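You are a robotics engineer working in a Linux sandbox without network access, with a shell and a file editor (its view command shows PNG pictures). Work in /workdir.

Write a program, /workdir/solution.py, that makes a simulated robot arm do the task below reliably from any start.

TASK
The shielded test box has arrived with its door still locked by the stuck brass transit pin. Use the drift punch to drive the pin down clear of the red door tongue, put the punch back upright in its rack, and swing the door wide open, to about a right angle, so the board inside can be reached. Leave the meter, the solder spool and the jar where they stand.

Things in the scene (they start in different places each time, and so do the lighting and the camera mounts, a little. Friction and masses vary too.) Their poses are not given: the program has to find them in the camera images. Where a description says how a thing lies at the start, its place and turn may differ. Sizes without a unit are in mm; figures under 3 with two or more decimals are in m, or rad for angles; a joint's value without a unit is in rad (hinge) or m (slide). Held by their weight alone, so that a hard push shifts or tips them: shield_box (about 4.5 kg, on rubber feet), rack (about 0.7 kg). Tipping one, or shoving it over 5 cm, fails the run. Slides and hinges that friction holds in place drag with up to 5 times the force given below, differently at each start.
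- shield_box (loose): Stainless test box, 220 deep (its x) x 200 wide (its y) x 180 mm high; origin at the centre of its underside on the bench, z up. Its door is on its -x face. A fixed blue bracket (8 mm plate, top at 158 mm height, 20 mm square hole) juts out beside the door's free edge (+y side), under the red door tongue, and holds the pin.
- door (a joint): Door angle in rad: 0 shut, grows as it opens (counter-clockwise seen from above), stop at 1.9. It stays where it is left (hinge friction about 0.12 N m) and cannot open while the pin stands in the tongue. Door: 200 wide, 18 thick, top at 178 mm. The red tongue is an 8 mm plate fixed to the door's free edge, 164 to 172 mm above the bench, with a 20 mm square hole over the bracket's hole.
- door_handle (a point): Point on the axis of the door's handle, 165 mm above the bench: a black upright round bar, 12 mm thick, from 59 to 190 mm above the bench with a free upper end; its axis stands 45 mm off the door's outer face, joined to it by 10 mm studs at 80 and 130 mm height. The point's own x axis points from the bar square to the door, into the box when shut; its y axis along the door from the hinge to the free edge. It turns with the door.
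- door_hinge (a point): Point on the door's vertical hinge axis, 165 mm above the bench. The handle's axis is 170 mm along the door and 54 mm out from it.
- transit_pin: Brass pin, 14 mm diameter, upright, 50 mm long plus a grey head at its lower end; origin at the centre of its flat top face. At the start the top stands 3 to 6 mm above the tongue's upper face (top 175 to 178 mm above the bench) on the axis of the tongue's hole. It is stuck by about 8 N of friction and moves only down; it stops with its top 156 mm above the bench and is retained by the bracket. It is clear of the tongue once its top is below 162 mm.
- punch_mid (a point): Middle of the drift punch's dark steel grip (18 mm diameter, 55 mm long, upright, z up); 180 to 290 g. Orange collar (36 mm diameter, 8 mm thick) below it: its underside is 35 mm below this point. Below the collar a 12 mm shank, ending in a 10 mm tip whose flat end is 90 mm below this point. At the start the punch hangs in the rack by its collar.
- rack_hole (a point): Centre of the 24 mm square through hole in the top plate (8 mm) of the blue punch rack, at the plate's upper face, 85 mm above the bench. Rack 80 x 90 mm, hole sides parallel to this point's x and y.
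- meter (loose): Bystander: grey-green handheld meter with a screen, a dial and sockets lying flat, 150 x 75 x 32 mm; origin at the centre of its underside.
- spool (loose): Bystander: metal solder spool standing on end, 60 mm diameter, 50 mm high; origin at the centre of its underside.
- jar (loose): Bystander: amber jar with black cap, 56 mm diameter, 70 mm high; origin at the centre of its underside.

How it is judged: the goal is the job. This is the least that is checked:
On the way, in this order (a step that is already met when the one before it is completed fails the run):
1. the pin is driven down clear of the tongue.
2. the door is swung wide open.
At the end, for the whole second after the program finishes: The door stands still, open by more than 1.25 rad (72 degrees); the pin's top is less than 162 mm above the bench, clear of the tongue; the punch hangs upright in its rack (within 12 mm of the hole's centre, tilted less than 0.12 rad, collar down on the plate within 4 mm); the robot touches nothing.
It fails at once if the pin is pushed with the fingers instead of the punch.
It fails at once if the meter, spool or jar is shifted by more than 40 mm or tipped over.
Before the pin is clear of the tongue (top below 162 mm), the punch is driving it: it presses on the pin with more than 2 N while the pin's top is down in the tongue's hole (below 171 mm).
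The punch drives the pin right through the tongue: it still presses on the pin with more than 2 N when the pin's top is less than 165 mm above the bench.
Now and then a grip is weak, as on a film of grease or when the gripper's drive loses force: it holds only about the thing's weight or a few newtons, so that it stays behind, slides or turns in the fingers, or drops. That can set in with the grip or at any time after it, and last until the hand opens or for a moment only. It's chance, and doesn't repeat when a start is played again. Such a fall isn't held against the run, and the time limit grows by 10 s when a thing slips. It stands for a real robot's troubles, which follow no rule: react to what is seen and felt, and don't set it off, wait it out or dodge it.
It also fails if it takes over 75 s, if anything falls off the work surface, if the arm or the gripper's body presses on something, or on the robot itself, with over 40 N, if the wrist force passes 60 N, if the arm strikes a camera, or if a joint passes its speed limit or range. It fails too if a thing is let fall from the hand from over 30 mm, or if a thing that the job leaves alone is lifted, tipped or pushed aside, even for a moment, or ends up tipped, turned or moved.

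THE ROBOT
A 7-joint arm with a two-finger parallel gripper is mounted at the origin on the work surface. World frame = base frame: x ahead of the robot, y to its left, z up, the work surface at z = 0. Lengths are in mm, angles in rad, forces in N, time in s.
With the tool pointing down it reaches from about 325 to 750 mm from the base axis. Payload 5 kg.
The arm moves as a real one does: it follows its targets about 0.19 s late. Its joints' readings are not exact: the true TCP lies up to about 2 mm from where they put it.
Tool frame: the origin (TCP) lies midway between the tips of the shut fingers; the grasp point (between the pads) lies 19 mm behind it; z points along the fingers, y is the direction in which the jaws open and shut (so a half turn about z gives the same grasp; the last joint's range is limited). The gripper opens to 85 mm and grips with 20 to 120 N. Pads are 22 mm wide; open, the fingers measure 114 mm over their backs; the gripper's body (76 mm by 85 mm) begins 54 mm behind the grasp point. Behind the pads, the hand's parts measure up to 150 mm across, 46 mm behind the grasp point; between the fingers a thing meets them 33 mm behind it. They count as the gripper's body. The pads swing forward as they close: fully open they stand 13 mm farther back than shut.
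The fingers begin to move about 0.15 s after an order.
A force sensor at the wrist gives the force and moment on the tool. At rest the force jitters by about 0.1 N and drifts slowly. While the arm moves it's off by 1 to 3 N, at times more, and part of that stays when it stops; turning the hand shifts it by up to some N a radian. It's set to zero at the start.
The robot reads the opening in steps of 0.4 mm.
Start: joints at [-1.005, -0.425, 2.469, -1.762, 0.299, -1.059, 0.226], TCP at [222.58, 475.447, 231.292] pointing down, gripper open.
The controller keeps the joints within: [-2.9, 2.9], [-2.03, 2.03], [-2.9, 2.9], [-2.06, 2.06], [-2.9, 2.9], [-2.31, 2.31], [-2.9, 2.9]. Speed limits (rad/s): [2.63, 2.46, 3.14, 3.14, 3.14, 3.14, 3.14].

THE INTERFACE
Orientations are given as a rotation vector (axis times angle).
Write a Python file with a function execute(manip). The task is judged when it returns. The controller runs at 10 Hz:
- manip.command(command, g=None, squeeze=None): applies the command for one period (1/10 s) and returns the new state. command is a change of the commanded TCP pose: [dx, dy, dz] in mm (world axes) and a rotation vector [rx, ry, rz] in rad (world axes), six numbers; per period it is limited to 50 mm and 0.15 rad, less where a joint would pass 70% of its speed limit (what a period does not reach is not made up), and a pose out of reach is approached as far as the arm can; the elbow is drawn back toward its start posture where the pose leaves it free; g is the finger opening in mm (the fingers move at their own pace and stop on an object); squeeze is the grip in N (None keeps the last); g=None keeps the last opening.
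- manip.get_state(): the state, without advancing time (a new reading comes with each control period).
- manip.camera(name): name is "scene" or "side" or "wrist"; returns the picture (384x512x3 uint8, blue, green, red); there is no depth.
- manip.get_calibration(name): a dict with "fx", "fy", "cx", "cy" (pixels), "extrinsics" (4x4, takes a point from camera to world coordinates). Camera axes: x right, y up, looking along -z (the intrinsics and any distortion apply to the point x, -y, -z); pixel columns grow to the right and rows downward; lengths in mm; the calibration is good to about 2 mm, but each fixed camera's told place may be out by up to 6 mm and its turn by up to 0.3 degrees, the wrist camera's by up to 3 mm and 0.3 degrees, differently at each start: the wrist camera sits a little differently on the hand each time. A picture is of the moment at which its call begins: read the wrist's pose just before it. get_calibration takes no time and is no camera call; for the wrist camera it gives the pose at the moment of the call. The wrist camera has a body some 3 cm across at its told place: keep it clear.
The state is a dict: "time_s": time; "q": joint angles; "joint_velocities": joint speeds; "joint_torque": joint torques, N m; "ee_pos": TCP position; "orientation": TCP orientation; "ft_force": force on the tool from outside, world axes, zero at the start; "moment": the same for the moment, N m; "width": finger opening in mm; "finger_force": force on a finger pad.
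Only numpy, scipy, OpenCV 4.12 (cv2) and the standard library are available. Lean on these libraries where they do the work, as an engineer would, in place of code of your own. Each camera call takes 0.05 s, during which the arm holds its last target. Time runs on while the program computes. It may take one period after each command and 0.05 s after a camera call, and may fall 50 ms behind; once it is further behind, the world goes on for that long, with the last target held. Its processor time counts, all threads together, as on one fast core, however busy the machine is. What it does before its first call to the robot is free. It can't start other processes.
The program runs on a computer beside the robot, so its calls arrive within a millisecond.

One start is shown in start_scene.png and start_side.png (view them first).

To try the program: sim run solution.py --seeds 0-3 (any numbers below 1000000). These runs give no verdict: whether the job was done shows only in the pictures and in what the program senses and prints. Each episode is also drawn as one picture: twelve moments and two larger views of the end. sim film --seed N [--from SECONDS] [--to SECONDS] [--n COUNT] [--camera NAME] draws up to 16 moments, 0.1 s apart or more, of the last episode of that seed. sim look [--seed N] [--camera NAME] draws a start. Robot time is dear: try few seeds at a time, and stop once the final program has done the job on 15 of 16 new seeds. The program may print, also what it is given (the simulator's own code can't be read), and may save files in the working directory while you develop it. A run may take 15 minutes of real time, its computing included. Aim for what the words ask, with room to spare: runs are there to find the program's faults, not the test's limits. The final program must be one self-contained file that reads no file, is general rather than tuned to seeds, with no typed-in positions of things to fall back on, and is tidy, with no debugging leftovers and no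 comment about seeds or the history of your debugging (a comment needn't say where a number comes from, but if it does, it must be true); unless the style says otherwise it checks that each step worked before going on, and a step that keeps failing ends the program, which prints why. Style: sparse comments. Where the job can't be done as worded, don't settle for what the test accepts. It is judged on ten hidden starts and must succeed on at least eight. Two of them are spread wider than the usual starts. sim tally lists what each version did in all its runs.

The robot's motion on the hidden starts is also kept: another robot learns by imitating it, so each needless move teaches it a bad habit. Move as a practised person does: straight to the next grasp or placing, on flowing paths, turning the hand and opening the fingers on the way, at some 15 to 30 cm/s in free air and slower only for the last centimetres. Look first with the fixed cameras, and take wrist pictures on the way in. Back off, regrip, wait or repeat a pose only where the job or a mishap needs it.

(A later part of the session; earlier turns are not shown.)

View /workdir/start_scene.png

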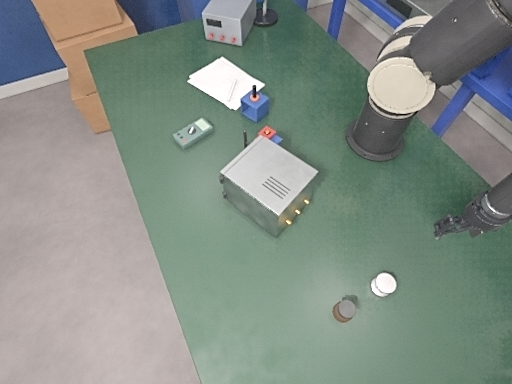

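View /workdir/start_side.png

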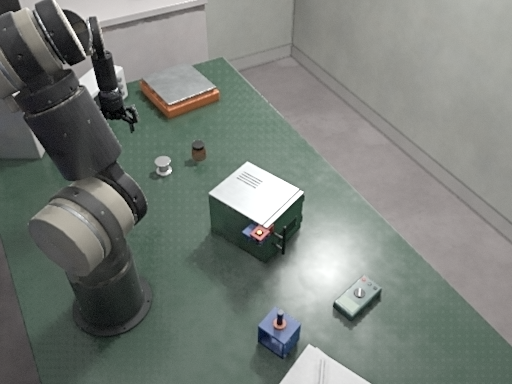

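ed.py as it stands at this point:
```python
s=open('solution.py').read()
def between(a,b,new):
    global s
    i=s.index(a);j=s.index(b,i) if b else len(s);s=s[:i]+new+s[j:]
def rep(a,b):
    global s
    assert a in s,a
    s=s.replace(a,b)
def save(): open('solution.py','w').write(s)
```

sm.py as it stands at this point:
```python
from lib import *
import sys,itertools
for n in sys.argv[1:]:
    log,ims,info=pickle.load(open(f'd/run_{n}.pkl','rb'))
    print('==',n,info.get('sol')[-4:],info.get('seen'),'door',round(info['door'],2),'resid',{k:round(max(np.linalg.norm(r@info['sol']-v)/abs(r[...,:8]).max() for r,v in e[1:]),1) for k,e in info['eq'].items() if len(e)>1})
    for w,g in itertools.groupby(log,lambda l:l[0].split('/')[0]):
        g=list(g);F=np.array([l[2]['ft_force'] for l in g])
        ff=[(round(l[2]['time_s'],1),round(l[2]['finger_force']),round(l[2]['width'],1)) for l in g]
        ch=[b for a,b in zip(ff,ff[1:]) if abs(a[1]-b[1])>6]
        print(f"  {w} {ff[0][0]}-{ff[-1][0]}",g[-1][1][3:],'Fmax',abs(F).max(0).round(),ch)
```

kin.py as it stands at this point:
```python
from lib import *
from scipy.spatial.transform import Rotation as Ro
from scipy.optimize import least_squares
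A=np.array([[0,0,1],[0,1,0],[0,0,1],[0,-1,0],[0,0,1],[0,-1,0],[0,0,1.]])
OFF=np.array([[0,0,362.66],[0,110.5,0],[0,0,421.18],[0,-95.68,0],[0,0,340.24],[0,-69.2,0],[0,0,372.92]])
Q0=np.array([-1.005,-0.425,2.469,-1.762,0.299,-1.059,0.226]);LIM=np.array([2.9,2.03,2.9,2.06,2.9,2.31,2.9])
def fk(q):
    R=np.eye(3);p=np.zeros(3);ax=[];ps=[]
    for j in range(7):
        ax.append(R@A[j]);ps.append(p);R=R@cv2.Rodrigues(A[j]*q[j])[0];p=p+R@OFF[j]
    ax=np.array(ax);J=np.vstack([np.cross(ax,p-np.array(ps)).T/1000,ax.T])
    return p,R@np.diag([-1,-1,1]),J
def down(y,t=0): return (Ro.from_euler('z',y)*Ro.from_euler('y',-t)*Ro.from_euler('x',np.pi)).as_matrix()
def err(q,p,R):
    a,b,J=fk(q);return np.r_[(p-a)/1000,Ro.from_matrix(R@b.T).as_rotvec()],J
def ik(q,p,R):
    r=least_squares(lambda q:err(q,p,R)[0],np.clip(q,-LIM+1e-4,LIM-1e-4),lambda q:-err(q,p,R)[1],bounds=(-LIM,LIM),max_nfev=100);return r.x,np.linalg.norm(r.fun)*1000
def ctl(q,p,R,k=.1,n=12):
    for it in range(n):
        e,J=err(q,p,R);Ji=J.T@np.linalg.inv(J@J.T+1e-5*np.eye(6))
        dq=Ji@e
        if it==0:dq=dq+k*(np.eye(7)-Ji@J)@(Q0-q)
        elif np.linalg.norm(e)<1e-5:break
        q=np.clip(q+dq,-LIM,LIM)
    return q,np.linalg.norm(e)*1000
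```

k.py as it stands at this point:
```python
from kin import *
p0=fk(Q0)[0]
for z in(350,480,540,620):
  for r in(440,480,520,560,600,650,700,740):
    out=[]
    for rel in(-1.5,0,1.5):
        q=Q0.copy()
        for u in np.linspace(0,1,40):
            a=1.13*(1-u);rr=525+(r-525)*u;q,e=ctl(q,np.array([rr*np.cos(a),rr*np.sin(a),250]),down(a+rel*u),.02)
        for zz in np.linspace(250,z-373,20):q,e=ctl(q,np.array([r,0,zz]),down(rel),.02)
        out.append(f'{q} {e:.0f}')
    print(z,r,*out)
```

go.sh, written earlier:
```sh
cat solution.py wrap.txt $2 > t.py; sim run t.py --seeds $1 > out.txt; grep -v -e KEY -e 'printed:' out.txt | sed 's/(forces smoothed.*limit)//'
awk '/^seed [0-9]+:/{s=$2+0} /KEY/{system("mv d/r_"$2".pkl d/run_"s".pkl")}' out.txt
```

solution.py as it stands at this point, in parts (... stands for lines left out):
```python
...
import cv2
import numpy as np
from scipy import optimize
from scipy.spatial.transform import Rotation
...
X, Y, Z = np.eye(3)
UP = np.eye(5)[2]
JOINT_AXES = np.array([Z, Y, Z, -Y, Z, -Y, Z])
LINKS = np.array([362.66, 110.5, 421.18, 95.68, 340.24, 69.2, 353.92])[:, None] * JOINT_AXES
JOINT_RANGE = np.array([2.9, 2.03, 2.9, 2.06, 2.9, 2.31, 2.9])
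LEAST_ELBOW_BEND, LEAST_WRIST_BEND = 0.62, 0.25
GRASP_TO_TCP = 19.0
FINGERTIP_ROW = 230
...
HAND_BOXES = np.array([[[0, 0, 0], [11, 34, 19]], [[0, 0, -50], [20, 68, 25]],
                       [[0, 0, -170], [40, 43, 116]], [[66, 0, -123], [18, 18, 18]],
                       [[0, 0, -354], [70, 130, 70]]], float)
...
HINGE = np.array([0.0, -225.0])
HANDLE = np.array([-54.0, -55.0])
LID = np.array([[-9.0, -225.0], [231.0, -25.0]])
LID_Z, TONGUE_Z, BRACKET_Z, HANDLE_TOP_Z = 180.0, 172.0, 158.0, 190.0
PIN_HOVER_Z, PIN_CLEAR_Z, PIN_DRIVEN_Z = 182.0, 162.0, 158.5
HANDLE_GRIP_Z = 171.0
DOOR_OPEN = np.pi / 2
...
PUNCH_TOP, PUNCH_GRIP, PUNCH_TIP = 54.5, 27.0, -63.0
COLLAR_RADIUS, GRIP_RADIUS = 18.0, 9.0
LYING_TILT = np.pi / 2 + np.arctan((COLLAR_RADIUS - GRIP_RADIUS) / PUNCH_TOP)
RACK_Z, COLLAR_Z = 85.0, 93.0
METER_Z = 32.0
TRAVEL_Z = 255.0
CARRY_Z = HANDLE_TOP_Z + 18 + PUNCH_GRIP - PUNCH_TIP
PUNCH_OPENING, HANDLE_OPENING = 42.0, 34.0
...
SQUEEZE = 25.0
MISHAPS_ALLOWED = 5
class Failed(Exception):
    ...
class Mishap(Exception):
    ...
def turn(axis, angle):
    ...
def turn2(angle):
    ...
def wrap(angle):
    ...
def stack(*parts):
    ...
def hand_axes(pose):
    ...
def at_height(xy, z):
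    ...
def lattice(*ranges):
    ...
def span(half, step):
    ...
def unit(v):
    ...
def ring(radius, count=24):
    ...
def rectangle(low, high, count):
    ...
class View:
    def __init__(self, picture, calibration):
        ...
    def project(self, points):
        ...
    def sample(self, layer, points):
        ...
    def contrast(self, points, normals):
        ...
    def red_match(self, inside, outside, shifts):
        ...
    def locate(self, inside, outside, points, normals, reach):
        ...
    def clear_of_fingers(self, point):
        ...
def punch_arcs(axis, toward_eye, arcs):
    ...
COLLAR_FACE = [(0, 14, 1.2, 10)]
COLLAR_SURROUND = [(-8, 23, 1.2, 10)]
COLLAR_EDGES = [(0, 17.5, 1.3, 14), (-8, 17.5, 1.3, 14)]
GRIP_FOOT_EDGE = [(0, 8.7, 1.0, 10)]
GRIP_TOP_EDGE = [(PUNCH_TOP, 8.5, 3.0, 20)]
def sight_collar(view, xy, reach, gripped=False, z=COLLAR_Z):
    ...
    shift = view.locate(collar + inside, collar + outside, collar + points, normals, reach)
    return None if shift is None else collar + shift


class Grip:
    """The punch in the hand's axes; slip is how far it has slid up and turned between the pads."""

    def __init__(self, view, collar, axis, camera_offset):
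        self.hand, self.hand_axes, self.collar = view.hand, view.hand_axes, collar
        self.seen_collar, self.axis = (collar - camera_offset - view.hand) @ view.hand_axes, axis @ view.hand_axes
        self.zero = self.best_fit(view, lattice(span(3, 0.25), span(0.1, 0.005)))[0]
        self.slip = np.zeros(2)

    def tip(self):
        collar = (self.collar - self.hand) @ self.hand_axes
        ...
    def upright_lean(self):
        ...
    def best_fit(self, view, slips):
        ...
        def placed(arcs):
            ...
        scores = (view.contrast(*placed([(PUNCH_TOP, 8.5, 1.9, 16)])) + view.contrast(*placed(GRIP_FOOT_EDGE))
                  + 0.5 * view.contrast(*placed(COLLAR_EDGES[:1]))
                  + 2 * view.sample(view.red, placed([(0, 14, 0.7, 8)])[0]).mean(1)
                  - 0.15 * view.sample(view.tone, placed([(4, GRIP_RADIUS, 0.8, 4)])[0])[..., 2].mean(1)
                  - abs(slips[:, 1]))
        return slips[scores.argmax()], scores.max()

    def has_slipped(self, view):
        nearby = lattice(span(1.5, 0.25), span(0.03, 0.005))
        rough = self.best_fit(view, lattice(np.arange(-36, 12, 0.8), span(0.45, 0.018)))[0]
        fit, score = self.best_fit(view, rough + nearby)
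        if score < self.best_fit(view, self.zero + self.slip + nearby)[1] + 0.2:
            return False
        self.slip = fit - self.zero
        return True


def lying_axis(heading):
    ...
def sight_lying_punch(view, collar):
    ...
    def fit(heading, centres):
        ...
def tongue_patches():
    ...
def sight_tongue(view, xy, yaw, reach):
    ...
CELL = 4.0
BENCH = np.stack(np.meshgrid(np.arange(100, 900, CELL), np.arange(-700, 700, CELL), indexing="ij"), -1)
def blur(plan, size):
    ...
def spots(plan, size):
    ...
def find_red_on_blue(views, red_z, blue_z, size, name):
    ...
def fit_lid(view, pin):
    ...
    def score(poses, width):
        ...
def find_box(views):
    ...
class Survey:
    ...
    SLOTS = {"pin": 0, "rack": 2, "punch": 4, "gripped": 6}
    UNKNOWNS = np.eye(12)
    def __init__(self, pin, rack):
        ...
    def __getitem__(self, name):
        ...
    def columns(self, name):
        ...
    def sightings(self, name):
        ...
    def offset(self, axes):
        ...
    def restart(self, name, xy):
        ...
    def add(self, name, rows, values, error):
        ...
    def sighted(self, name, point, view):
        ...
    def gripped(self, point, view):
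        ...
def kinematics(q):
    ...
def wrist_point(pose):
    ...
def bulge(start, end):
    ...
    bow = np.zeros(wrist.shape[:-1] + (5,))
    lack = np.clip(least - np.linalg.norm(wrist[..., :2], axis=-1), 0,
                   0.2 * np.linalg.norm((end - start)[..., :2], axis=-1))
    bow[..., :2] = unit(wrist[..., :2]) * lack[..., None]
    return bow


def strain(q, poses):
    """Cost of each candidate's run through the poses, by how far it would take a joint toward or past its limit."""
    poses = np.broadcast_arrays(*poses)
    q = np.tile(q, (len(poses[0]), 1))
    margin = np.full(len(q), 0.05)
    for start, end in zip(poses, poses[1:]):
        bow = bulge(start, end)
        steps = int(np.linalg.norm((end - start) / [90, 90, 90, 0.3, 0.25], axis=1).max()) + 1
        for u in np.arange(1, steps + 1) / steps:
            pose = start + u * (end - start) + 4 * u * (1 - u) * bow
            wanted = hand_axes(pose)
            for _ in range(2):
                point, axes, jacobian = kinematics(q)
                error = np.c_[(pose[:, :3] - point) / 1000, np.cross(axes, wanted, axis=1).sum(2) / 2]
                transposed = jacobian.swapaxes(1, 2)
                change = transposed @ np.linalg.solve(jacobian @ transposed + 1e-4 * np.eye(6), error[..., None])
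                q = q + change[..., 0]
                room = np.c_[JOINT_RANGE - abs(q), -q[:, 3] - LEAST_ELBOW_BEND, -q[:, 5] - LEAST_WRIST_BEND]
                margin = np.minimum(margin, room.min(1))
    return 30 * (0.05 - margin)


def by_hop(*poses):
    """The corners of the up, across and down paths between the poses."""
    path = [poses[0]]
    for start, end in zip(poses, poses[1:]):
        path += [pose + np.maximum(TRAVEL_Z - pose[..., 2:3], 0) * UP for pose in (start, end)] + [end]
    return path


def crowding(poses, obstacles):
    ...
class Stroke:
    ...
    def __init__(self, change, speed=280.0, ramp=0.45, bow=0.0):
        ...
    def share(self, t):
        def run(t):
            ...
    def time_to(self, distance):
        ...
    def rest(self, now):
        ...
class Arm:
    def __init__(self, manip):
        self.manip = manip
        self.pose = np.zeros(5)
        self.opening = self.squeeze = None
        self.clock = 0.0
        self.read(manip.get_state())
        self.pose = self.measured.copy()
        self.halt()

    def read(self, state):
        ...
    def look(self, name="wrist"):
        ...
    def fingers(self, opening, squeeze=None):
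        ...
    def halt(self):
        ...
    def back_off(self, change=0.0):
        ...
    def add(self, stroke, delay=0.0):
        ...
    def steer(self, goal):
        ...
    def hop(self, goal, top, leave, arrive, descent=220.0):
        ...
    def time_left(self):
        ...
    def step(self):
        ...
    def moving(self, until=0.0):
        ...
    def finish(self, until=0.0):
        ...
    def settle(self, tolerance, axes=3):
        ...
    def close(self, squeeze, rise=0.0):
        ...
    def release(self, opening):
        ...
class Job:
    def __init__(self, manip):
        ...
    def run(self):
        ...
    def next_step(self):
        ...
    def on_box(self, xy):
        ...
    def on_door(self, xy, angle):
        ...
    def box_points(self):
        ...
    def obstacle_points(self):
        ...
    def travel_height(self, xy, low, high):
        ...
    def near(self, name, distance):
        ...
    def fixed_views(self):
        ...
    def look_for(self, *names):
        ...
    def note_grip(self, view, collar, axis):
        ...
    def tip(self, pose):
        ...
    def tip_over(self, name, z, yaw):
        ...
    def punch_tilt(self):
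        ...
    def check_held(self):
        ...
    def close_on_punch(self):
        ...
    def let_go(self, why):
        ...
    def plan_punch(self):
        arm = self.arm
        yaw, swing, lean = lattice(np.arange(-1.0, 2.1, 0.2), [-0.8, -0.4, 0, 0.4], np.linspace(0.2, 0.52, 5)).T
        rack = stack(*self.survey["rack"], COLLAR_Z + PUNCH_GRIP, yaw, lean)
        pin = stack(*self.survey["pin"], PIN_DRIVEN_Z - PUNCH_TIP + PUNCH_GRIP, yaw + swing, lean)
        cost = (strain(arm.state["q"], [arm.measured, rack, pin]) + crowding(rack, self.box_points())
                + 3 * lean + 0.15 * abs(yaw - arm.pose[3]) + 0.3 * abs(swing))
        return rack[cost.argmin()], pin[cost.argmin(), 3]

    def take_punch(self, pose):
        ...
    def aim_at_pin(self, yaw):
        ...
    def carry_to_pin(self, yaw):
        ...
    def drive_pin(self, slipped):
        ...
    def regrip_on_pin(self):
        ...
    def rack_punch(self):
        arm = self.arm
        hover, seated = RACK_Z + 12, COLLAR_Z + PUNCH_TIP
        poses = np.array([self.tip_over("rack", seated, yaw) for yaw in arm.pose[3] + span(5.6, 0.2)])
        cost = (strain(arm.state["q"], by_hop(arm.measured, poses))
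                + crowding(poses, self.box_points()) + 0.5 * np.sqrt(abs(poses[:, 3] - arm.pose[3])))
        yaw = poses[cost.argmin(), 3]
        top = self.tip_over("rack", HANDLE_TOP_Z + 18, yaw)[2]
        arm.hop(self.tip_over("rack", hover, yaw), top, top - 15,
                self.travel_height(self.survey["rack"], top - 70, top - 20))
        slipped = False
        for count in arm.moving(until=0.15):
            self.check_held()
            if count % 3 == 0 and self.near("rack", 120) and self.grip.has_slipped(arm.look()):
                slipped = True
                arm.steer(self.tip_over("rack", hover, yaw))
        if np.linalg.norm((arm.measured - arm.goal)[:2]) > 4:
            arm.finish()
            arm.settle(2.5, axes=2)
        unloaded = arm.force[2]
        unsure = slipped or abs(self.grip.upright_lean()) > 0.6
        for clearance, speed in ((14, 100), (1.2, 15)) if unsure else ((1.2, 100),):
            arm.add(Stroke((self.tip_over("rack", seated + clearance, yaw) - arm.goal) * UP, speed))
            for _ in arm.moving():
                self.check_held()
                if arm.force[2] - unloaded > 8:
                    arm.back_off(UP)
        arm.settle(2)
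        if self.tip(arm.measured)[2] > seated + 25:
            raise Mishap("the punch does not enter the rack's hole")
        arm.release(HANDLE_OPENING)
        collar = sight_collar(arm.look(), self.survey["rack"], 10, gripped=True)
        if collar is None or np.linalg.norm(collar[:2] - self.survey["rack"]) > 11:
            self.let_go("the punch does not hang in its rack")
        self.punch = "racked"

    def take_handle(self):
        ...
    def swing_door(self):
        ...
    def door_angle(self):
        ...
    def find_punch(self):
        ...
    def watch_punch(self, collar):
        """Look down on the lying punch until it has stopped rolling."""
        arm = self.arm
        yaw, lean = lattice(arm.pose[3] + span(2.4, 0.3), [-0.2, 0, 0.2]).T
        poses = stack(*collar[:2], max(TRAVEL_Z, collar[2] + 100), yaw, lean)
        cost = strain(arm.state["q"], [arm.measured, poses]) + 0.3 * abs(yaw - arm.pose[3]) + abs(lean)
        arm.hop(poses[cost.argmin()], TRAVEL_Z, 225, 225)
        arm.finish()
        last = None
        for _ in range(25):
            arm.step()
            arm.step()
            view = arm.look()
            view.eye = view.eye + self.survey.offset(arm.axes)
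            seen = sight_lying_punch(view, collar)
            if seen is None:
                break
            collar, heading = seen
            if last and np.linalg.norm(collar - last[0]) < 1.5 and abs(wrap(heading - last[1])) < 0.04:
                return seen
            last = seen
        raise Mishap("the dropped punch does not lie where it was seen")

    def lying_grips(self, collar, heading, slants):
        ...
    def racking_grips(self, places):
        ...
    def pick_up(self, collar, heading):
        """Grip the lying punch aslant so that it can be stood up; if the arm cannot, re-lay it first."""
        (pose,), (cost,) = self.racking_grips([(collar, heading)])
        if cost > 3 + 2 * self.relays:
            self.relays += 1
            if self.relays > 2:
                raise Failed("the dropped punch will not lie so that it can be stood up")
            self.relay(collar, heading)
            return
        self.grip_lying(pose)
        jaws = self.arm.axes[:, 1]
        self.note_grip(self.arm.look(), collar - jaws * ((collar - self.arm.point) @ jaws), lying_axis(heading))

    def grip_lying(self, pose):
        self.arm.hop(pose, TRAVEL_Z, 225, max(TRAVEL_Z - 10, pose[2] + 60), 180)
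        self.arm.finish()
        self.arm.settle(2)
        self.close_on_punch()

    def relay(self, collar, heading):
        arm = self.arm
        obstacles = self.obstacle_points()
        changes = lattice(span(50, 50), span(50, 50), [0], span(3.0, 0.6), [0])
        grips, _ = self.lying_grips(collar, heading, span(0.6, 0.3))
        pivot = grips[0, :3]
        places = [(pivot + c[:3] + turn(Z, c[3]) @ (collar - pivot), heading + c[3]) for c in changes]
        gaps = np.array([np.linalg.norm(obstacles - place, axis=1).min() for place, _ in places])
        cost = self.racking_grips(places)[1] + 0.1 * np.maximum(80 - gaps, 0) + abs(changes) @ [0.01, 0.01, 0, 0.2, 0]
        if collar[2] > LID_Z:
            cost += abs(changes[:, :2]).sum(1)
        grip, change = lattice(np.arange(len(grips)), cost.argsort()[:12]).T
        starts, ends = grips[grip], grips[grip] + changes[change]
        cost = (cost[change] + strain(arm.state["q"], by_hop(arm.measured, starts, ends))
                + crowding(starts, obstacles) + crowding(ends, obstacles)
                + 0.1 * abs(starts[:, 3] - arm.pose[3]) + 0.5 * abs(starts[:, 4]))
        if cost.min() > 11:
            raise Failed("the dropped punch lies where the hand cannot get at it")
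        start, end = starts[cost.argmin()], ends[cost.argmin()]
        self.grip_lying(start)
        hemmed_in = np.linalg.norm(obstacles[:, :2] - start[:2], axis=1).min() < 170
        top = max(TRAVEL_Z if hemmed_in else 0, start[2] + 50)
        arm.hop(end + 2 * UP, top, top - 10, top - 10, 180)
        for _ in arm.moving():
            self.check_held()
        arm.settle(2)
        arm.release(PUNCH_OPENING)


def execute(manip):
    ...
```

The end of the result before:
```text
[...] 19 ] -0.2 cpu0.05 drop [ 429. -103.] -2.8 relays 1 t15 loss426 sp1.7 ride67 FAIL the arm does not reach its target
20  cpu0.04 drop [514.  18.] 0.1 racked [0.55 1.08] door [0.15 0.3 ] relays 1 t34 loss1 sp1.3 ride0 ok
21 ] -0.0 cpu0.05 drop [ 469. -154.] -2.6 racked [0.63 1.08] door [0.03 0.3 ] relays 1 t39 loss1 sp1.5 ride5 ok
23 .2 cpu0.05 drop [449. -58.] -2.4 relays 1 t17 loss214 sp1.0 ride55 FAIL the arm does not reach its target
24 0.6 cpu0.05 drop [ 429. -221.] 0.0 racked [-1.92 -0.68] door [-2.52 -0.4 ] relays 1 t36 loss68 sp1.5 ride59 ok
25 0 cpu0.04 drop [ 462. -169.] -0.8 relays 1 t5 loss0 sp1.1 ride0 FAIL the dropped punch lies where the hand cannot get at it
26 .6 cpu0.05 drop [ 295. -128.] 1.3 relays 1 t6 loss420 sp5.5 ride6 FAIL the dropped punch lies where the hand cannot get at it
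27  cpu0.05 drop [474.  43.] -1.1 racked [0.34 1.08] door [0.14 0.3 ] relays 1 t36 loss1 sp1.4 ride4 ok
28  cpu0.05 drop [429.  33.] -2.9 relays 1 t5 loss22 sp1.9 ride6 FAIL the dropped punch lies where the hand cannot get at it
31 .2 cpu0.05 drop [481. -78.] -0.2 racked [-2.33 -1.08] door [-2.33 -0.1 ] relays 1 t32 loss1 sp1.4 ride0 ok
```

```bash
cd /workdir; python - <<'E'
from ed import *
rep("lattice(span(50, 50), span(50, 50), [0], span(3.0, 0.6), [0])","lattice(span(120, 60), span(120, 60), [0], span(3.0, 0.6), [0])")
rep("cost.argsort()[:12]","cost.argsort()[:60]")
rep("[0.01, 0.01, 0, 0.2, 0]","[0.003, 0.003, 0, 0.2, 0]")
rep("span(0.6, 0.3))","span(0.9, 0.3))")
rep("span(2.4, 0.3), [-0.2, 0, 0.2])","span(2.4, 0.3), span(0.4, 0.2))")
rep("if cost > 3 + 2 * self.relays:","if cost > 3 + self.relays:")
rep("if cost.min() > 11:","if cost.min() > 12:")
rep('''        hemmed_in = np.linalg.norm(obstacles[:, :2] - start[:2], axis=1).min() < 170
''','''        hemmed_in = np.linalg.norm(obstacles[:, None, :2] - np.linspace(start, end, 4)[:, :2], axis=2).min() < 150
''')
save()
E
export OMP_NUM_THREADS=1 OPENBLAS_NUM_THREADS=1; python mock.py drop 32 | sed 's/pin.*drop \[/[/; s/racked.*relays/relays/'; sh go.sh 21 f_drop.txt; sh go.sh 23-26 f_drop.txt; python sm.py 21 23 24 25 26
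```

```text
0 [ 445. -127.] -3.0 relays 1 t37 loss1 sp1.3 ride0 ok
1 [457. -28.] 2.8 relays 1 t36 loss1 sp1.6 ride0 ok
2 [ 513. -146.] -2.6 relays 1 t35 loss75 sp1.8 ride45 FAIL the arm does not reach its target
3 [ 272. -153.] 0.5 relays 2 t45 loss209 sp4.9 ride19 ok
5 [357. -89.] -1.3 relays 1 t39 loss85 sp2.9 ride37 ok
6 [ 539. -220.] -0.8 relays 1 t35 loss4 sp1.4 ride7 ok
7 [456. -86.] -1.7 relays 1 t36 loss125 sp4.2 ride6 ok
8 [ 362. -230.] 1.8 relays 2 t45 loss63 sp2.6 ride3 ok
10 [ 410. -122.] -2.2 relays 1 t6 loss52 sp1.9 ride5 FAIL the dropped punch lies where the hand cannot get at it
11 [479. -57.] -3.0 relays 1 t36 loss1 sp1.4 ride0 ok
12 [485. -39.] -2.0 relays 1 t36 loss1 sp1.4 ride0 ok
13 [360. -45.] -1.5 relays 0 t24 loss303 sp4.1 ride13 ok
14 [501. -80.] 2.3 relays 2 t42 loss1 sp1.5 ride0 ok
15 [ 502. -200.] -2.9 relays 3 t27 loss1 sp2.0 ride2 FAIL the dropped punch will not lie so that it can be stood up
16 [ 475. -124.] -1.0 relays 1 t34 loss5 sp1.2 ride3 ok
17 [461.   2.] -0.8 relays 1 t35 loss1 sp1.6 ride1 ok
18 [484. -78.] -2.6 relays 3 t27 loss0 sp1.2 ride0 FAIL the dropped punch will not lie so that it can be stood up
19 [ 429. -103.] -2.8 relays 2 t44 loss1 sp1.7 ride0 ok
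20 [514.  18.] 0.1 relays 1 t34 loss1 sp1.2 ride0 ok
21 [ 469. -154.] -2.6 relays 1 t37 loss1 sp1.4 ride0 ok
23 [449. -58.] -2.4 relays 2 t42 loss1 sp1.3 ride0 ok
24 [ 429. -221.] 0.0 relays 1 t30 loss194 sp2.0 ride60 FAIL the arm does not reach its target
25 [ 462. -169.] -0.8 relays 1 t5 loss0 sp1.1 ride0 FAIL the dropped punch lies where the hand cannot get at it
26 [ 295. -128.] 1.3 relays 1 t6 loss420 sp5.5 ride6 FAIL the dropped punch lies where the hand cannot get at it
27 [474.  43.] -1.1 relays 1 t36 loss1 sp1.4 ride4 ok
28 [429.  33.] -2.9 relays 1 t5 loss22 sp1.9 ride6 FAIL the dropped punch lies where the hand cannot get at it
31 [481. -78.] -0.2 relays 3 t28 loss45 sp2.2 ride3 FAIL the dropped punch will not lie so that it can be stood up
seed 21: ran (10.91 s, 1.21 s of it while the program computed)
  peaks : {'wrist_N': 3.7, 'joint_speed': 0.34}
    FAULT [np.str_('carry_to_pin'), np.int64(9), 0]
    SLIP [-25.05    0.082] at [ 522. -218.  298.]
    Mishap: the punch left the fingers
    coarse [ 476. -124.   18.]
    lying (array([ 472.65, -115.4 ,   18.  ]), np.float64(1.14)) 8.4083
    grip (array([[485.01043158, -88.50524431,  25.        ,   1.14      ,
              0.85      ]]), array([15.61532207]))
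    Stopped: the dropped punch lies where the hand cannot get at it
seed 21 drawn, picture: /workdir/pics/film_44_21.png
1 run
seed 23: ran (40.44 s, 1.34 s of it while the program computed)
  peaks : {'wrist_N': 4.03, 'joint_speed': 0.58}
    FAULT [np.str_('carry_to_pin'), np.int64(15), 0]
    SLIP [-35.65    0.381] at [519. -21. 300.]
    Mishap: the punch left the fingers
    coarse [560. -72.  18.]
    lying (array([572.2, -71.1,  18. ]), np.float64(-0.84)) 8.925
    grip (array([[591.95631507, -93.14078418,  25.        ,   2.30159265,
             -0.65      ]]), array([14.27667575]))
    coarse [432. -88.  18.]
    lying (array([441.4, -86.9,  18. ]), np.float64(-0.24)) 21.45
    grip (array([[ 4.70150753e+02, -9.39357896e+01,  2.50000000e+01,
            -2.40000000e-01,  8.50000000e-01]]), array([1.57468616]))
    Stopped: the arm does not reach its target
seed 24: stopped at 51.28 s: the force at the wrist passed 60 N (51.28 s, 2.44 s of it while the program computed)
  peaks : {'wrist_N': 70.92, 'joint_speed': 0.44}
    FAULT [np.str_('rack_punch'), np.int64(13), 0]
    Mishap: the punch left the fingers
    coarse [ 468. -208.   18.]
    lying (array([ 467.2, -208.8,   18. ]), np.float64(-1.275)) 13.775
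    grip (array([[ 475.82819458, -237.11364354,   25.        ,    1.86659265,
              -0.65      ]]), array([24.04775978]))
    coarse [ 512. -132.   18.]
    lying (array([ 515.4, -130.1,   18. ]), np.float64(0.54)) 27.8
    grip (array([[ 540.78742577, -114.88202494,   25.        ,   -2.60159265,
              -0.65      ]]), array([0.63799634]))
    SLIP [-6.05  -0.339] at [ 513. -203.  303.]
    Mishap: the punch does not hang in its rack
    coarse [ 556. -256.   18.]
    lying (array([ 560.1, -249.9,   18. ]), np.float64(0.705)) 47.7417
    grip (array([[ 582.6430349 , -230.7187662 ,   25.        ,   -2.43659265,
              -0.65      ]]), array([7.89876661]))
seed 25: ran (11.44 s, 1.29 s of it while the program computed)
  peaks : {'wrist_N': 3.57, 'joint_speed': 0.31}
    FAULT [np.str_('carry_to_pin'), np.int64(11), 0]
    SLIP [-7.95e+00 -3.00e-03] at [ 487. -145.  300.]
    SLIP [-37.45    0.419] at [491. -75. 300.]
    Mishap: the punch left the fingers
    coarse [512. -52.  18.]
    lying (array([ 451.24772727, -128.21022727,   18.        ]), np.float64(0.585)) 8.9583
    grip (array([[ 475.92487484, -111.86560918,   25.        ,    0.585     ,
               0.85      ]]), array([17.10857804]))
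    Stopped: the dropped punch lies where the hand cannot get at it
seed 26: ran (45.37 s, 1.27 s of it while the program computed)
  peaks : {'wrist_N': 6.07, 'joint_speed': 0.66}
    FAULT [np.str_('carry_to_pin'), np.int64(11), 0]
    Mishap: the punch left the fingers
    coarse [ 436. -188.   18.]
    lying (array([ 434.85, -185.7 ,   18.  ]), np.float64(1.575)) 8.5667
    grip (array([[ 434.72557532, -156.10113734,   25.        ,   -1.56659265,
              -0.65      ]]), array([13.33916908]))
    coarse [ 408. -164.   18.]
    lying (array([ 409.7, -166. ,   18. ]), np.float64(0.32999999999999996)) 20.8167
    grip (array([[ 4.37702025e+02, -1.56408610e+02,  2.50000000e+01,
             3.30000000e-01,  6.50000000e-01]]), array([2.65498883]))
    SLIP [5.9   0.224] at [ 448. -271.  300.]
    SLIP [3.25  0.147] at [ 440. -358.  294.]
    Stopped: the arm does not reach its target
seed 23 drawn, picture: /workdir/pics/film_48_23.png
seed 24 drawn, picture: /workdir/pics/film_48_24.png
seed 25 drawn, picture: /workdir/pics/film_48_25.png
seed 26 drawn, picture: /workdir/pics/film_48_26.png
4 run
== 21 [-0.72  0.41 -0.09  0.2 ] {'camera': 0, 'pin': 1, 'rack': 3, 'punch': 0, 'gripped': 2} door 0.0 resid {'pin': np.float64(1.5), 'rack': np.float64(0.4), 'gripped': np.float64(0.0)}
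  take_punch 0.3-5.0 [1.2 0.2] Fmax [2. 2. 2.] [(5.0, 25, 17.4)]
  carry_to_pin 5.2-6.5 [1.2  0.21] Fmax [2. 2. 4.] [(6.1, 0, 23.1)]
  find_punch 6.7-8.4 [1.2 0. ] Fmax [1. 2. 1.] []
== 23 [-0.05  0.38  0.05  0.04] {'camera': 0, 'pin': 3, 'rack': 3, 'punch': 4, 'gripped': 2} door 0.0 resid {'pin': np.float64(0.7), 'rack': np.float64(0.7), 'punch': np.float64(0.6), 'gripped': np.float64(0.0)}
  take_punch 0.3-5.1 [1.2 0.2] Fmax [1. 3. 2.] [(5.0, 25, 17.4)]
  carry_to_pin 5.2-7.3 [1.2  0.23] Fmax [2. 2. 4.] [(6.8, 0, 29.5)]
  find_punch 7.4-24.9 [-0.24  0.85] Fmax [2. 3. 4.] [(14.7, 27, 16.7), (18.8, 0, 22.8), (24.8, 26, 16.7)]
  rack_punch 25.0-31.9 [-1.44 -0.89] Fmax [2. 2. 5.] [(31.8, 0, 22.4)]
  take_punch 32.0-39.0 [-1.   0.2] Fmax [2. 2. 2.] []
== 24 [-0.83  2.57 -0.17  0.33] {'camera': 0, 'pin': 4, 'rack': 3, 'punch': 0, 'gripped': 2} door 0.0 resid {'pin': np.float64(0.4), 'rack': np.float64(0.3), 'gripped': np.float64(0.1)}
  take_punch 0.3-5.0 [1.2 0.2] Fmax [4. 2. 3.] [(4.9, 25, 17.4)]
  carry_to_pin 5.2-8.0 [1.2 0.2] Fmax [2. 2. 4.] []
  drive_pin 8.2-10.2 [1.2 0.2] Fmax [1. 1. 6.] []
  rack_punch 10.3-12.0 [1.2 0.2] Fmax [2. 2. 5.] [(11.6, 0, 23.1)]
  find_punch 12.1-33.8 [-2.6  -0.65] Fmax [3. 2. 5.] [(19.9, 27, 16.7), (25.2, 0, 22.8), (33.7, 27, 16.7)]
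  rack_punch 34.0-44.7 [0.8  0.74] Fmax [ 3.  2. 17.] [(44.6, 0, 22.4)]
  find_punch 44.9-51.2 [0.7 0.6] Fmax [ 3.  4. 25.] [(51.2, 14, 42.0)]
== 25 [ 0.26  2.25  0.   -0.05] {'camera': 0, 'pin': 4, 'rack': 4, 'punch': 0, 'gripped': 2} door 0.0 resid {'pin': np.float64(0.5), 'rack': np.float64(0.4), 'gripped': np.float64(0.1)}
  take_punch 0.3-4.9 [1.2 0.2] Fmax [1. 2. 3.] [(4.8, 25, 17.4)]
  carry_to_pin 5.1-6.8 [1.2 0.2] Fmax [1. 1. 4.] [(6.3, 0, 23.1)]
  find_punch 6.9-9.0 [1.2 0. ] Fmax [1. 1. 1.] []
== 26 [ 1.75  1.14  0.46 -0.63] {'camera': 0, 'pin': 2, 'rack': 3, 'punch': 5, 'gripped': 2} door 0.0 resid {'pin': np.float64(3.4), 'rack': np.float64(2.3), 'punch': np.float64(1.4), 'gripped': np.float64(0.1)}
  take_punch 0.3-5.3 [1.4  0.28] Fmax [2. 2. 3.] [(5.2, 25, 17.4)]
  carry_to_pin 5.4-6.9 [1.4  0.28] Fmax [1. 1. 4.] [(6.5, 0, 23.1)]
  find_punch 7.0-26.9 [0.33 0.65] Fmax [2. 2. 4.] [(15.2, 27, 16.7), (18.2, 0, 22.8), (26.8, 27, 16.7)]
  rack_punch 27.0-35.0 [-2.27 -0.94] Fmax [2. 2. 6.] [(34.9, 0, 22.1)]
  take_punch 35.2-44.0 [-1.   0.2] Fmax [2. 1. 2.] []
```

```bash
cd /workdir; cat > k.py <<'E'
from kin import *
from solution import hand_axes
import multiprocessing as mp
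def run(a):
    n,k,w,T=a;log=[l for l in pickle.load(open(f'd/run_{n}.pkl','rb'))[0] if l[2]['time_s']<T];q=Q0.copy();Q=[]
    for _,p,s,g in log:
        R=hand_axes(p);t=p[:3]+19*R[:,2]
        for it in range(30):
            e,J=err(q,t,R);Ji=J.T@np.linalg.inv(J@J.T+1e-5*np.eye(6));dq=Ji@e
            if it==0:dq+=k*(np.eye(7)-Ji@J)@((Q0-q)*w)
            elif np.linalg.norm(e)<1e-4:break
            q=np.clip(q+dq,-LIM,LIM)
        Q.append(q)
    E=abs(np.array(Q)[:-2]-np.array([l[2]['q'] for l in log])[2:]).max(1);return E.mean()
with mp.Pool(4) as P:
  for w in([1]*7,[1,1,1,1,1,1,0],[0,1,1,1,1,1,0],[0,0,1,0,0,0,0]):
    for k in(0,.01,.03,.1,.3):print(w,k,np.array(P.map(run,[(n,k,np.array(w),T) for n,T in((20,47),(23,31),(24,44),(26,34))])).round(3).tolist())
E
OMP_NUM_THREADS=1 python k.py
```

```text
[1, 1, 1, 1, 1, 1, 1] 0 [0.164, 0.17, 0.222, 0.099]
[1, 1, 1, 1, 1, 1, 1] 0.01 [0.1, 0.094, 0.151, 0.105]
[1, 1, 1, 1, 1, 1, 1] 0.03 [0.101, 0.078, 0.12, 0.148]
[1, 1, 1, 1, 1, 1, 1] 0.1 [0.112, 0.076, 0.111, 0.166]
[1, 1, 1, 1, 1, 1, 1] 0.3 [0.122, 0.078, 0.117, 0.172]
[1, 1, 1, 1, 1, 1, 0] 0 [0.164, 0.17, 0.222, 0.099]
[1, 1, 1, 1, 1, 1, 0] 0.01 [0.107, 0.119, 0.162, 0.069]
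[1, 1, 1, 1, 1, 1, 0] 0.03 [0.129, 0.094, 0.128, 0.163]
[1, 1, 1, 1, 1, 1, 0] 0.1 [0.189, 0.121, 0.136, 0.26]
[1, 1, 1, 1, 1, 1, 0] 0.3 [0.217, 0.146, 0.161, 0.312]
[0, 1, 1, 1, 1, 1, 0] 0 [0.164, 0.17, 0.222, 0.099]
[0, 1, 1, 1, 1, 1, 0] 0.01 [0.067, 0.041, 0.112, 0.104]
[0, 1, 1, 1, 1, 1, 0] 0.03 [0.094, 0.087, 0.042, 0.155]
[0, 1, 1, 1, 1, 1, 0] 0.1 [0.141, 0.123, 0.065, 0.221]
[0, 1, 1, 1, 1, 1, 0] 0.3 [0.188, 0.141, 0.107, 0.293]
[0, 0, 1, 0, 0, 0, 0] 0 [0.164, 0.17, 0.222, 0.099]
[0, 0, 1, 0, 0, 0, 0] 0.01 [0.118, 0.153, 0.188, 0.069]
[0, 0, 1, 0, 0, 0, 0] 0.03 [0.08, 0.133, 0.13, 0.09]
[0, 0, 1, 0, 0, 0, 0] 0.1 [0.108, 0.11, 0.063, 0.174]
[0, 0, 1, 0, 0, 0, 0] 0.3 [0.203, 0.118, 0.097, 0.274]
```

```bash
cd /workdir; sed -i 's/@(Q0-q)$/@((Q0-q)*[0,1,1,1,1,1,0])/' kin.py; python - <<'E'
from ed import *
between("def strain(","def by_hop",'''def strain(q, home, poses):
    """Cost of each candidate's run through the poses, by how far it takes joints toward or past their limits."""
    poses = np.broadcast_arrays(*poses)
    q = np.tile(q, (len(poses[0]), 1))

    def excess(q):
        return np.maximum(0.05 - np.c_[JOINT_RANGE - abs(q), -q[:, 3] - LEAST_ELBOW_BEND], 0)

    at_start = excess(q)
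    on_the_way = at_poses = 0 * at_start
    for start, end in zip(poses, poses[1:]):
        if np.allclose(start, end):
            continue
        bow = bulge(start, end)
        steps = int(np.linalg.norm((end - start) / [90, 90, 90, 0.3, 0.25], axis=1).max()) + 1
        for u in np.arange(1, steps + 1) / steps:
            pose = start + u * (end - start) + 4 * u * (1 - u) * bow
            wanted = hand_axes(pose)
            q[:, 1:6] += 0.05 * (home - q)[:, 1:6]
            for _ in range(2):
                point, axes, jacobian = kinematics(q)
                error = np.c_[(pose[:, :3] - point) / 1000, np.cross(axes, wanted, axis=1).sum(2) / 2]
                transposed = jacobian.swapaxes(1, 2)
                q += (transposed @ np.linalg.solve(jacobian @ transposed + 1e-4 * np.eye(6), error[..., None]))[..., 0]
            on_the_way = np.maximum(on_the_way, excess(q) - at_start)
        at_poses = np.maximum(at_poses, excess(q))
    return 15 * (on_the_way + at_poses).sum(1)


''')
rep('strain(arm.state["q"], ','arm.strain(')
rep('''        self.pose = self.measured.copy()
        self.halt()

    def read''','''        self.pose, self.home = self.measured.copy(), np.array(self.state["q"])
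        self.halt()

    def strain(self, poses):
        return strain(self.state["q"], self.home, poses)

    def read''')
rep('''    def __init__(self, view, collar, axis, camera_offset):
''','''    def __init__(self, view, collar, axis, camera_offset):
        self.from_rack = axis[2] > 0.9
''')
rep('''    def has_slipped(self, view):
''','''    def has_slipped(self, view):
        """A slanted grip on a punch that was lying down hides the edges this needs."""
        if not self.from_rack:
            return False
''')
rep("slipped or abs(self.grip.upright_lean()) > 0.6","slipped or not self.grip.from_rack")
between("    def grip_lying","    def relay",'''    def grip_lying(self, pose):
        arm = self.arm
        arm.hop(pose + 35 * UP, TRAVEL_Z, 225, max(TRAVEL_Z - 10, pose[2] + 60))
        arm.finish()
        arm.settle(3, axes=2)
        unloaded = arm.force
        arm.add(Stroke(-35 * UP, 30))
        for _ in arm.moving():
            if np.linalg.norm(arm.force - unloaded) > 6:
                arm.back_off(5 * UP)
                raise Mishap("something is in the way of the dropped punch")
        arm.settle(2)
        self.close_on_punch()

''')
save()
E
export OMP_NUM_THREADS=1 OPENBLAS_NUM_THREADS=1; python mock.py nom 16; python mock.py wide 60 | grep -v 'ride0 ok'; python mock.py drop 48 | sed 's/pin.*rack \[/[/; s/\] .*drop/] /; s/racked.*relays/relays/'
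```

```text
0 pin [459.  11.] 94 rack [ 440. -368.] [1.2  0.28] 1.2 cpu0.04 racked [1.2  0.28] door [0.2 0.1] relays 0 t19 loss0 sp1.4 ride0 ok
1 pin [494. 149.] 115 rack [ 352. -236.] [-0.    0.28] -0.0 cpu0.04 racked [-0.    0.28] door [-1.4 -0.2] relays 0 t19 loss0 sp1.8 ride0 ok
2 pin [492.  90.] 96 rack [ 560. -264.] [1.2 0.2] 1.2 cpu0.04 racked [1.2 0.2] door [0.4 0.2] relays 0 t19 loss0 sp1.4 ride0 ok
3 pin [437.  40.] 107 rack [ 348. -256.] [-0.    0.28] -0.0 cpu0.04 racked [-0.    0.28] door [-0.   0.4] relays 0 t18 loss0 sp1.5 ride0 ok
4 pin [462. 160.] 96 rack [ 468. -164.] [1.  0.2] 1.0 cpu0.04 racked [1.  0.2] door [0.4 0.2] relays 0 t18 loss0 sp1.1 ride0 ok
5 pin [456.  39.] 101 rack [ 324. -300.] [0.2  0.36] 0.2 cpu0.04 racked [0.2  0.36] door [-0.   0.3] relays 0 t19 loss0 sp1.4 ride0 ok
6 pin [513.  43.] 102 rack [ 420. -292.] [1.  0.2] 1.0 cpu0.04 racked [1.  0.2] door [0.6 0.3] relays 0 t19 loss0 sp1.2 ride0 ok
7 pin [392. 174.] 99 rack [ 512. -396.] [1.6  0.36] 1.2 cpu0.04 racked [1.2  0.36] door [0.4 0.1] relays 0 t21 loss0 sp1.1 ride0 ok
8 pin [500.  64.] 112 rack [ 356. -344.] [0.6  0.28] 0.6 cpu0.04 racked [0.6  0.28] door [0.6 0.4] relays 0 t20 loss0 sp1.3 ride0 ok
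9 pin [452. -73.] 112 rack [ 468. -184.] [1.2 0.2] 1.2 cpu0.03 racked [1.2 0.2] door [0.4 0.2] relays 0 t17 loss0 sp1.4 ride0 ok
10 pin [465.   7.] 97 rack [ 368. -352.] [0.8  0.28] 0.8 cpu0.04 racked [0.8  0.28] door [0.2 0.2] relays 0 t19 loss0 sp1.2 ride0 ok
11 pin [469. 159.] 95 rack [ 404. -228.] [0.4 0.2] 0.4 cpu0.04 racked [0.4 0.2] door [0.2 0.3] relays 0 t19 loss0 sp1.4 ride0 ok
12 pin [402. 163.] 98 rack [ 468. -208.] [1.2 0.2] 1.2 cpu0.04 racked [1.2 0.2] door [0.4 0.1] relays 0 t18 loss0 sp1.7 ride0 ok
13 pin [483. -16.] 100 rack [ 484. -228.] [1.2 0.2] 1.2 cpu0.04 racked [1.2 0.2] door [0.6 0.3] relays 0 t17 loss0 sp1.6 ride0 ok
14 pin [526.  77.] 114 rack [ 568. -204.] [1.2 0.2] 1.2 cpu0.04 racked [1.2 0.2] door [0.8 0.4] relays 0 t18 loss0 sp1.2 ride0 ok
15 pin [472.  12.] 95 rack [ 468. -372.] [1.4  0.28] 1.4 cpu0.04 racked [1.4  0.28] door [0.6 0.2] relays 0 t19 loss0 sp1.4 ride0 ok
34 pin [361. 193.] 104 rack [ 368. -271.] [-0.   0.2] -0.0 cpu0.04 racked [-0.   0.2] door [-0.   0.2] relays 0 t21 loss17 sp1.5 ride26 ok
53 pin [362. 148.] 89 rack [ 396. -197.] [0.2 0.2] 0.2 cpu0.03 racked [0.2 0.2] door [0.2 0.3] relays 0 t20 loss27 sp1.8 ride39 ok
0 [ 440. -368.] ped punch will not lie so that it can be stood up
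1 [ 352. -236.] ped punch will not lie so that it can be stood up
2 [ 560. -264.]  [ 513. -146.] -2.6 relays 1 t38 loss1 sp1.6 ride4 ok
3 [ 348. -256.]  [ 272. -153.] 0.5 relays 1 t38 loss205 sp4.5 ride15 ok
5 [ 324. -300.]  [357. -89.] -1.3 relays 0 t14 loss355 sp3.5 ride87 FAIL the arm does not reach its target
6 [ 420. -292.]  [ 539. -220.] -0.8 relays 2 t48 loss45 sp1.9 ride9 ok
7 [ 512. -396.]  [456. -86.] -1.7 relays 1 t37 loss26 sp3.0 ride20 ok
8 [ 356. -344.]  [ 362. -230.] 1.8 relays 2 t50 loss51 sp2.5 ride44 ok
10 [ 368. -352.] ped punch lies where the hand cannot get at it
11 [ 404. -228.] ped punch will not lie so that it can be stood up
12 [ 468. -208.]  [485. -39.] -2.0 relays 1 t39 loss1 sp1.5 ride0 ok
13 [ 484. -228.]  [360. -45.] -1.5 relays 0 t25 loss369 sp5.1 ride12 ok
14 [ 568. -204.]  [501. -80.] 2.3 relays 2 t50 loss126 sp3.4 ride47 ok
15 [ 468. -372.] ped punch will not lie so that it can be stood up
16 [ 440. -368.]  [ 475. -124.] -1.0 relays 1 t37 loss6 sp1.2 ride4 ok
17 [ 352. -236.]  [461.   2.] -0.8 relays 0 t26 loss30 sp2.3 ride51 ok
18 [ 560. -264.] ped punch will not lie so that it can be stood up
19 [ 348. -256.] ped punch will not lie so that it can be stood up
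20 [ 468. -164.]  [514.  18.] 0.1 relays 1 t35 loss201 sp4.8 ride10 ok
21 [ 324. -300.] ped punch will not lie so that it can be stood up
23 [ 512. -396.] ped punch will not lie so that it can be stood up
24 [ 356. -344.]  [ 429. -221.] 0.0 relays 0 t29 loss92 sp4.2 ride72 ok
25 [ 468. -184.] ped punch lies where the hand cannot get at it
26 [ 368. -352.]  [ 295. -128.] 1.3 relays 1 t15 loss938 sp3.5 ride97 FAIL the arm does not reach its target
27 [ 404. -228.]  [474.  43.] -1.1 relays 0 t25 loss31 sp2.7 ride58 ok
28 [ 468. -208.] ped punch will not lie so that it can be stood up
31 [ 468. -372.]  [481. -78.] -0.2 relays 1 t41 loss176 sp2.4 ride12 ok
32 [ 440. -368.]  [ 476. -244.] -1.1 relays 1 t42 loss258 sp2.6 ride14 ok
33 [ 352. -236.]  [396. -31.] -1.5 relays 1 t13 loss329 sp2.4 ride63 FAIL the arm does not reach its target
34 [ 560. -264.]  [492. -72.] 0.9 relays 1 t36 loss1 sp1.8 ride0 ok
35 [ 348. -256.] ped punch will not lie so that it can be stood up
36 [ 468. -164.] ped punch lies where the hand cannot get at it
37 [ 324. -300.]  [ 385. -148.] 1.3 relays 1 t14 loss426 sp3.1 ride64 FAIL the arm does not reach its target
38 [ 420. -292.] ped punch will not lie so that it can be stood up
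39 [ 512. -396.]  [ 464. -103.] -1.2 relays 1 t36 loss0 sp1.5 ride0 ok
40 [ 356. -344.]  [ 402. -123.] -2.8 relays 2 t56 loss162 sp2.6 ride28 ok
42 [ 368. -352.] ped punch lies where the hand cannot get at it
43 [ 404. -228.] ped punch will not lie so that it can be stood up
44 [ 468. -208.] ped punch will not lie so that it can be stood up
46 [ 568. -204.]  [587. -17.] 0.8 relays 1 t32 loss0 sp1.4 ride0 ok
47 [ 468. -372.] ped punch will not lie so that it can be stood up
```

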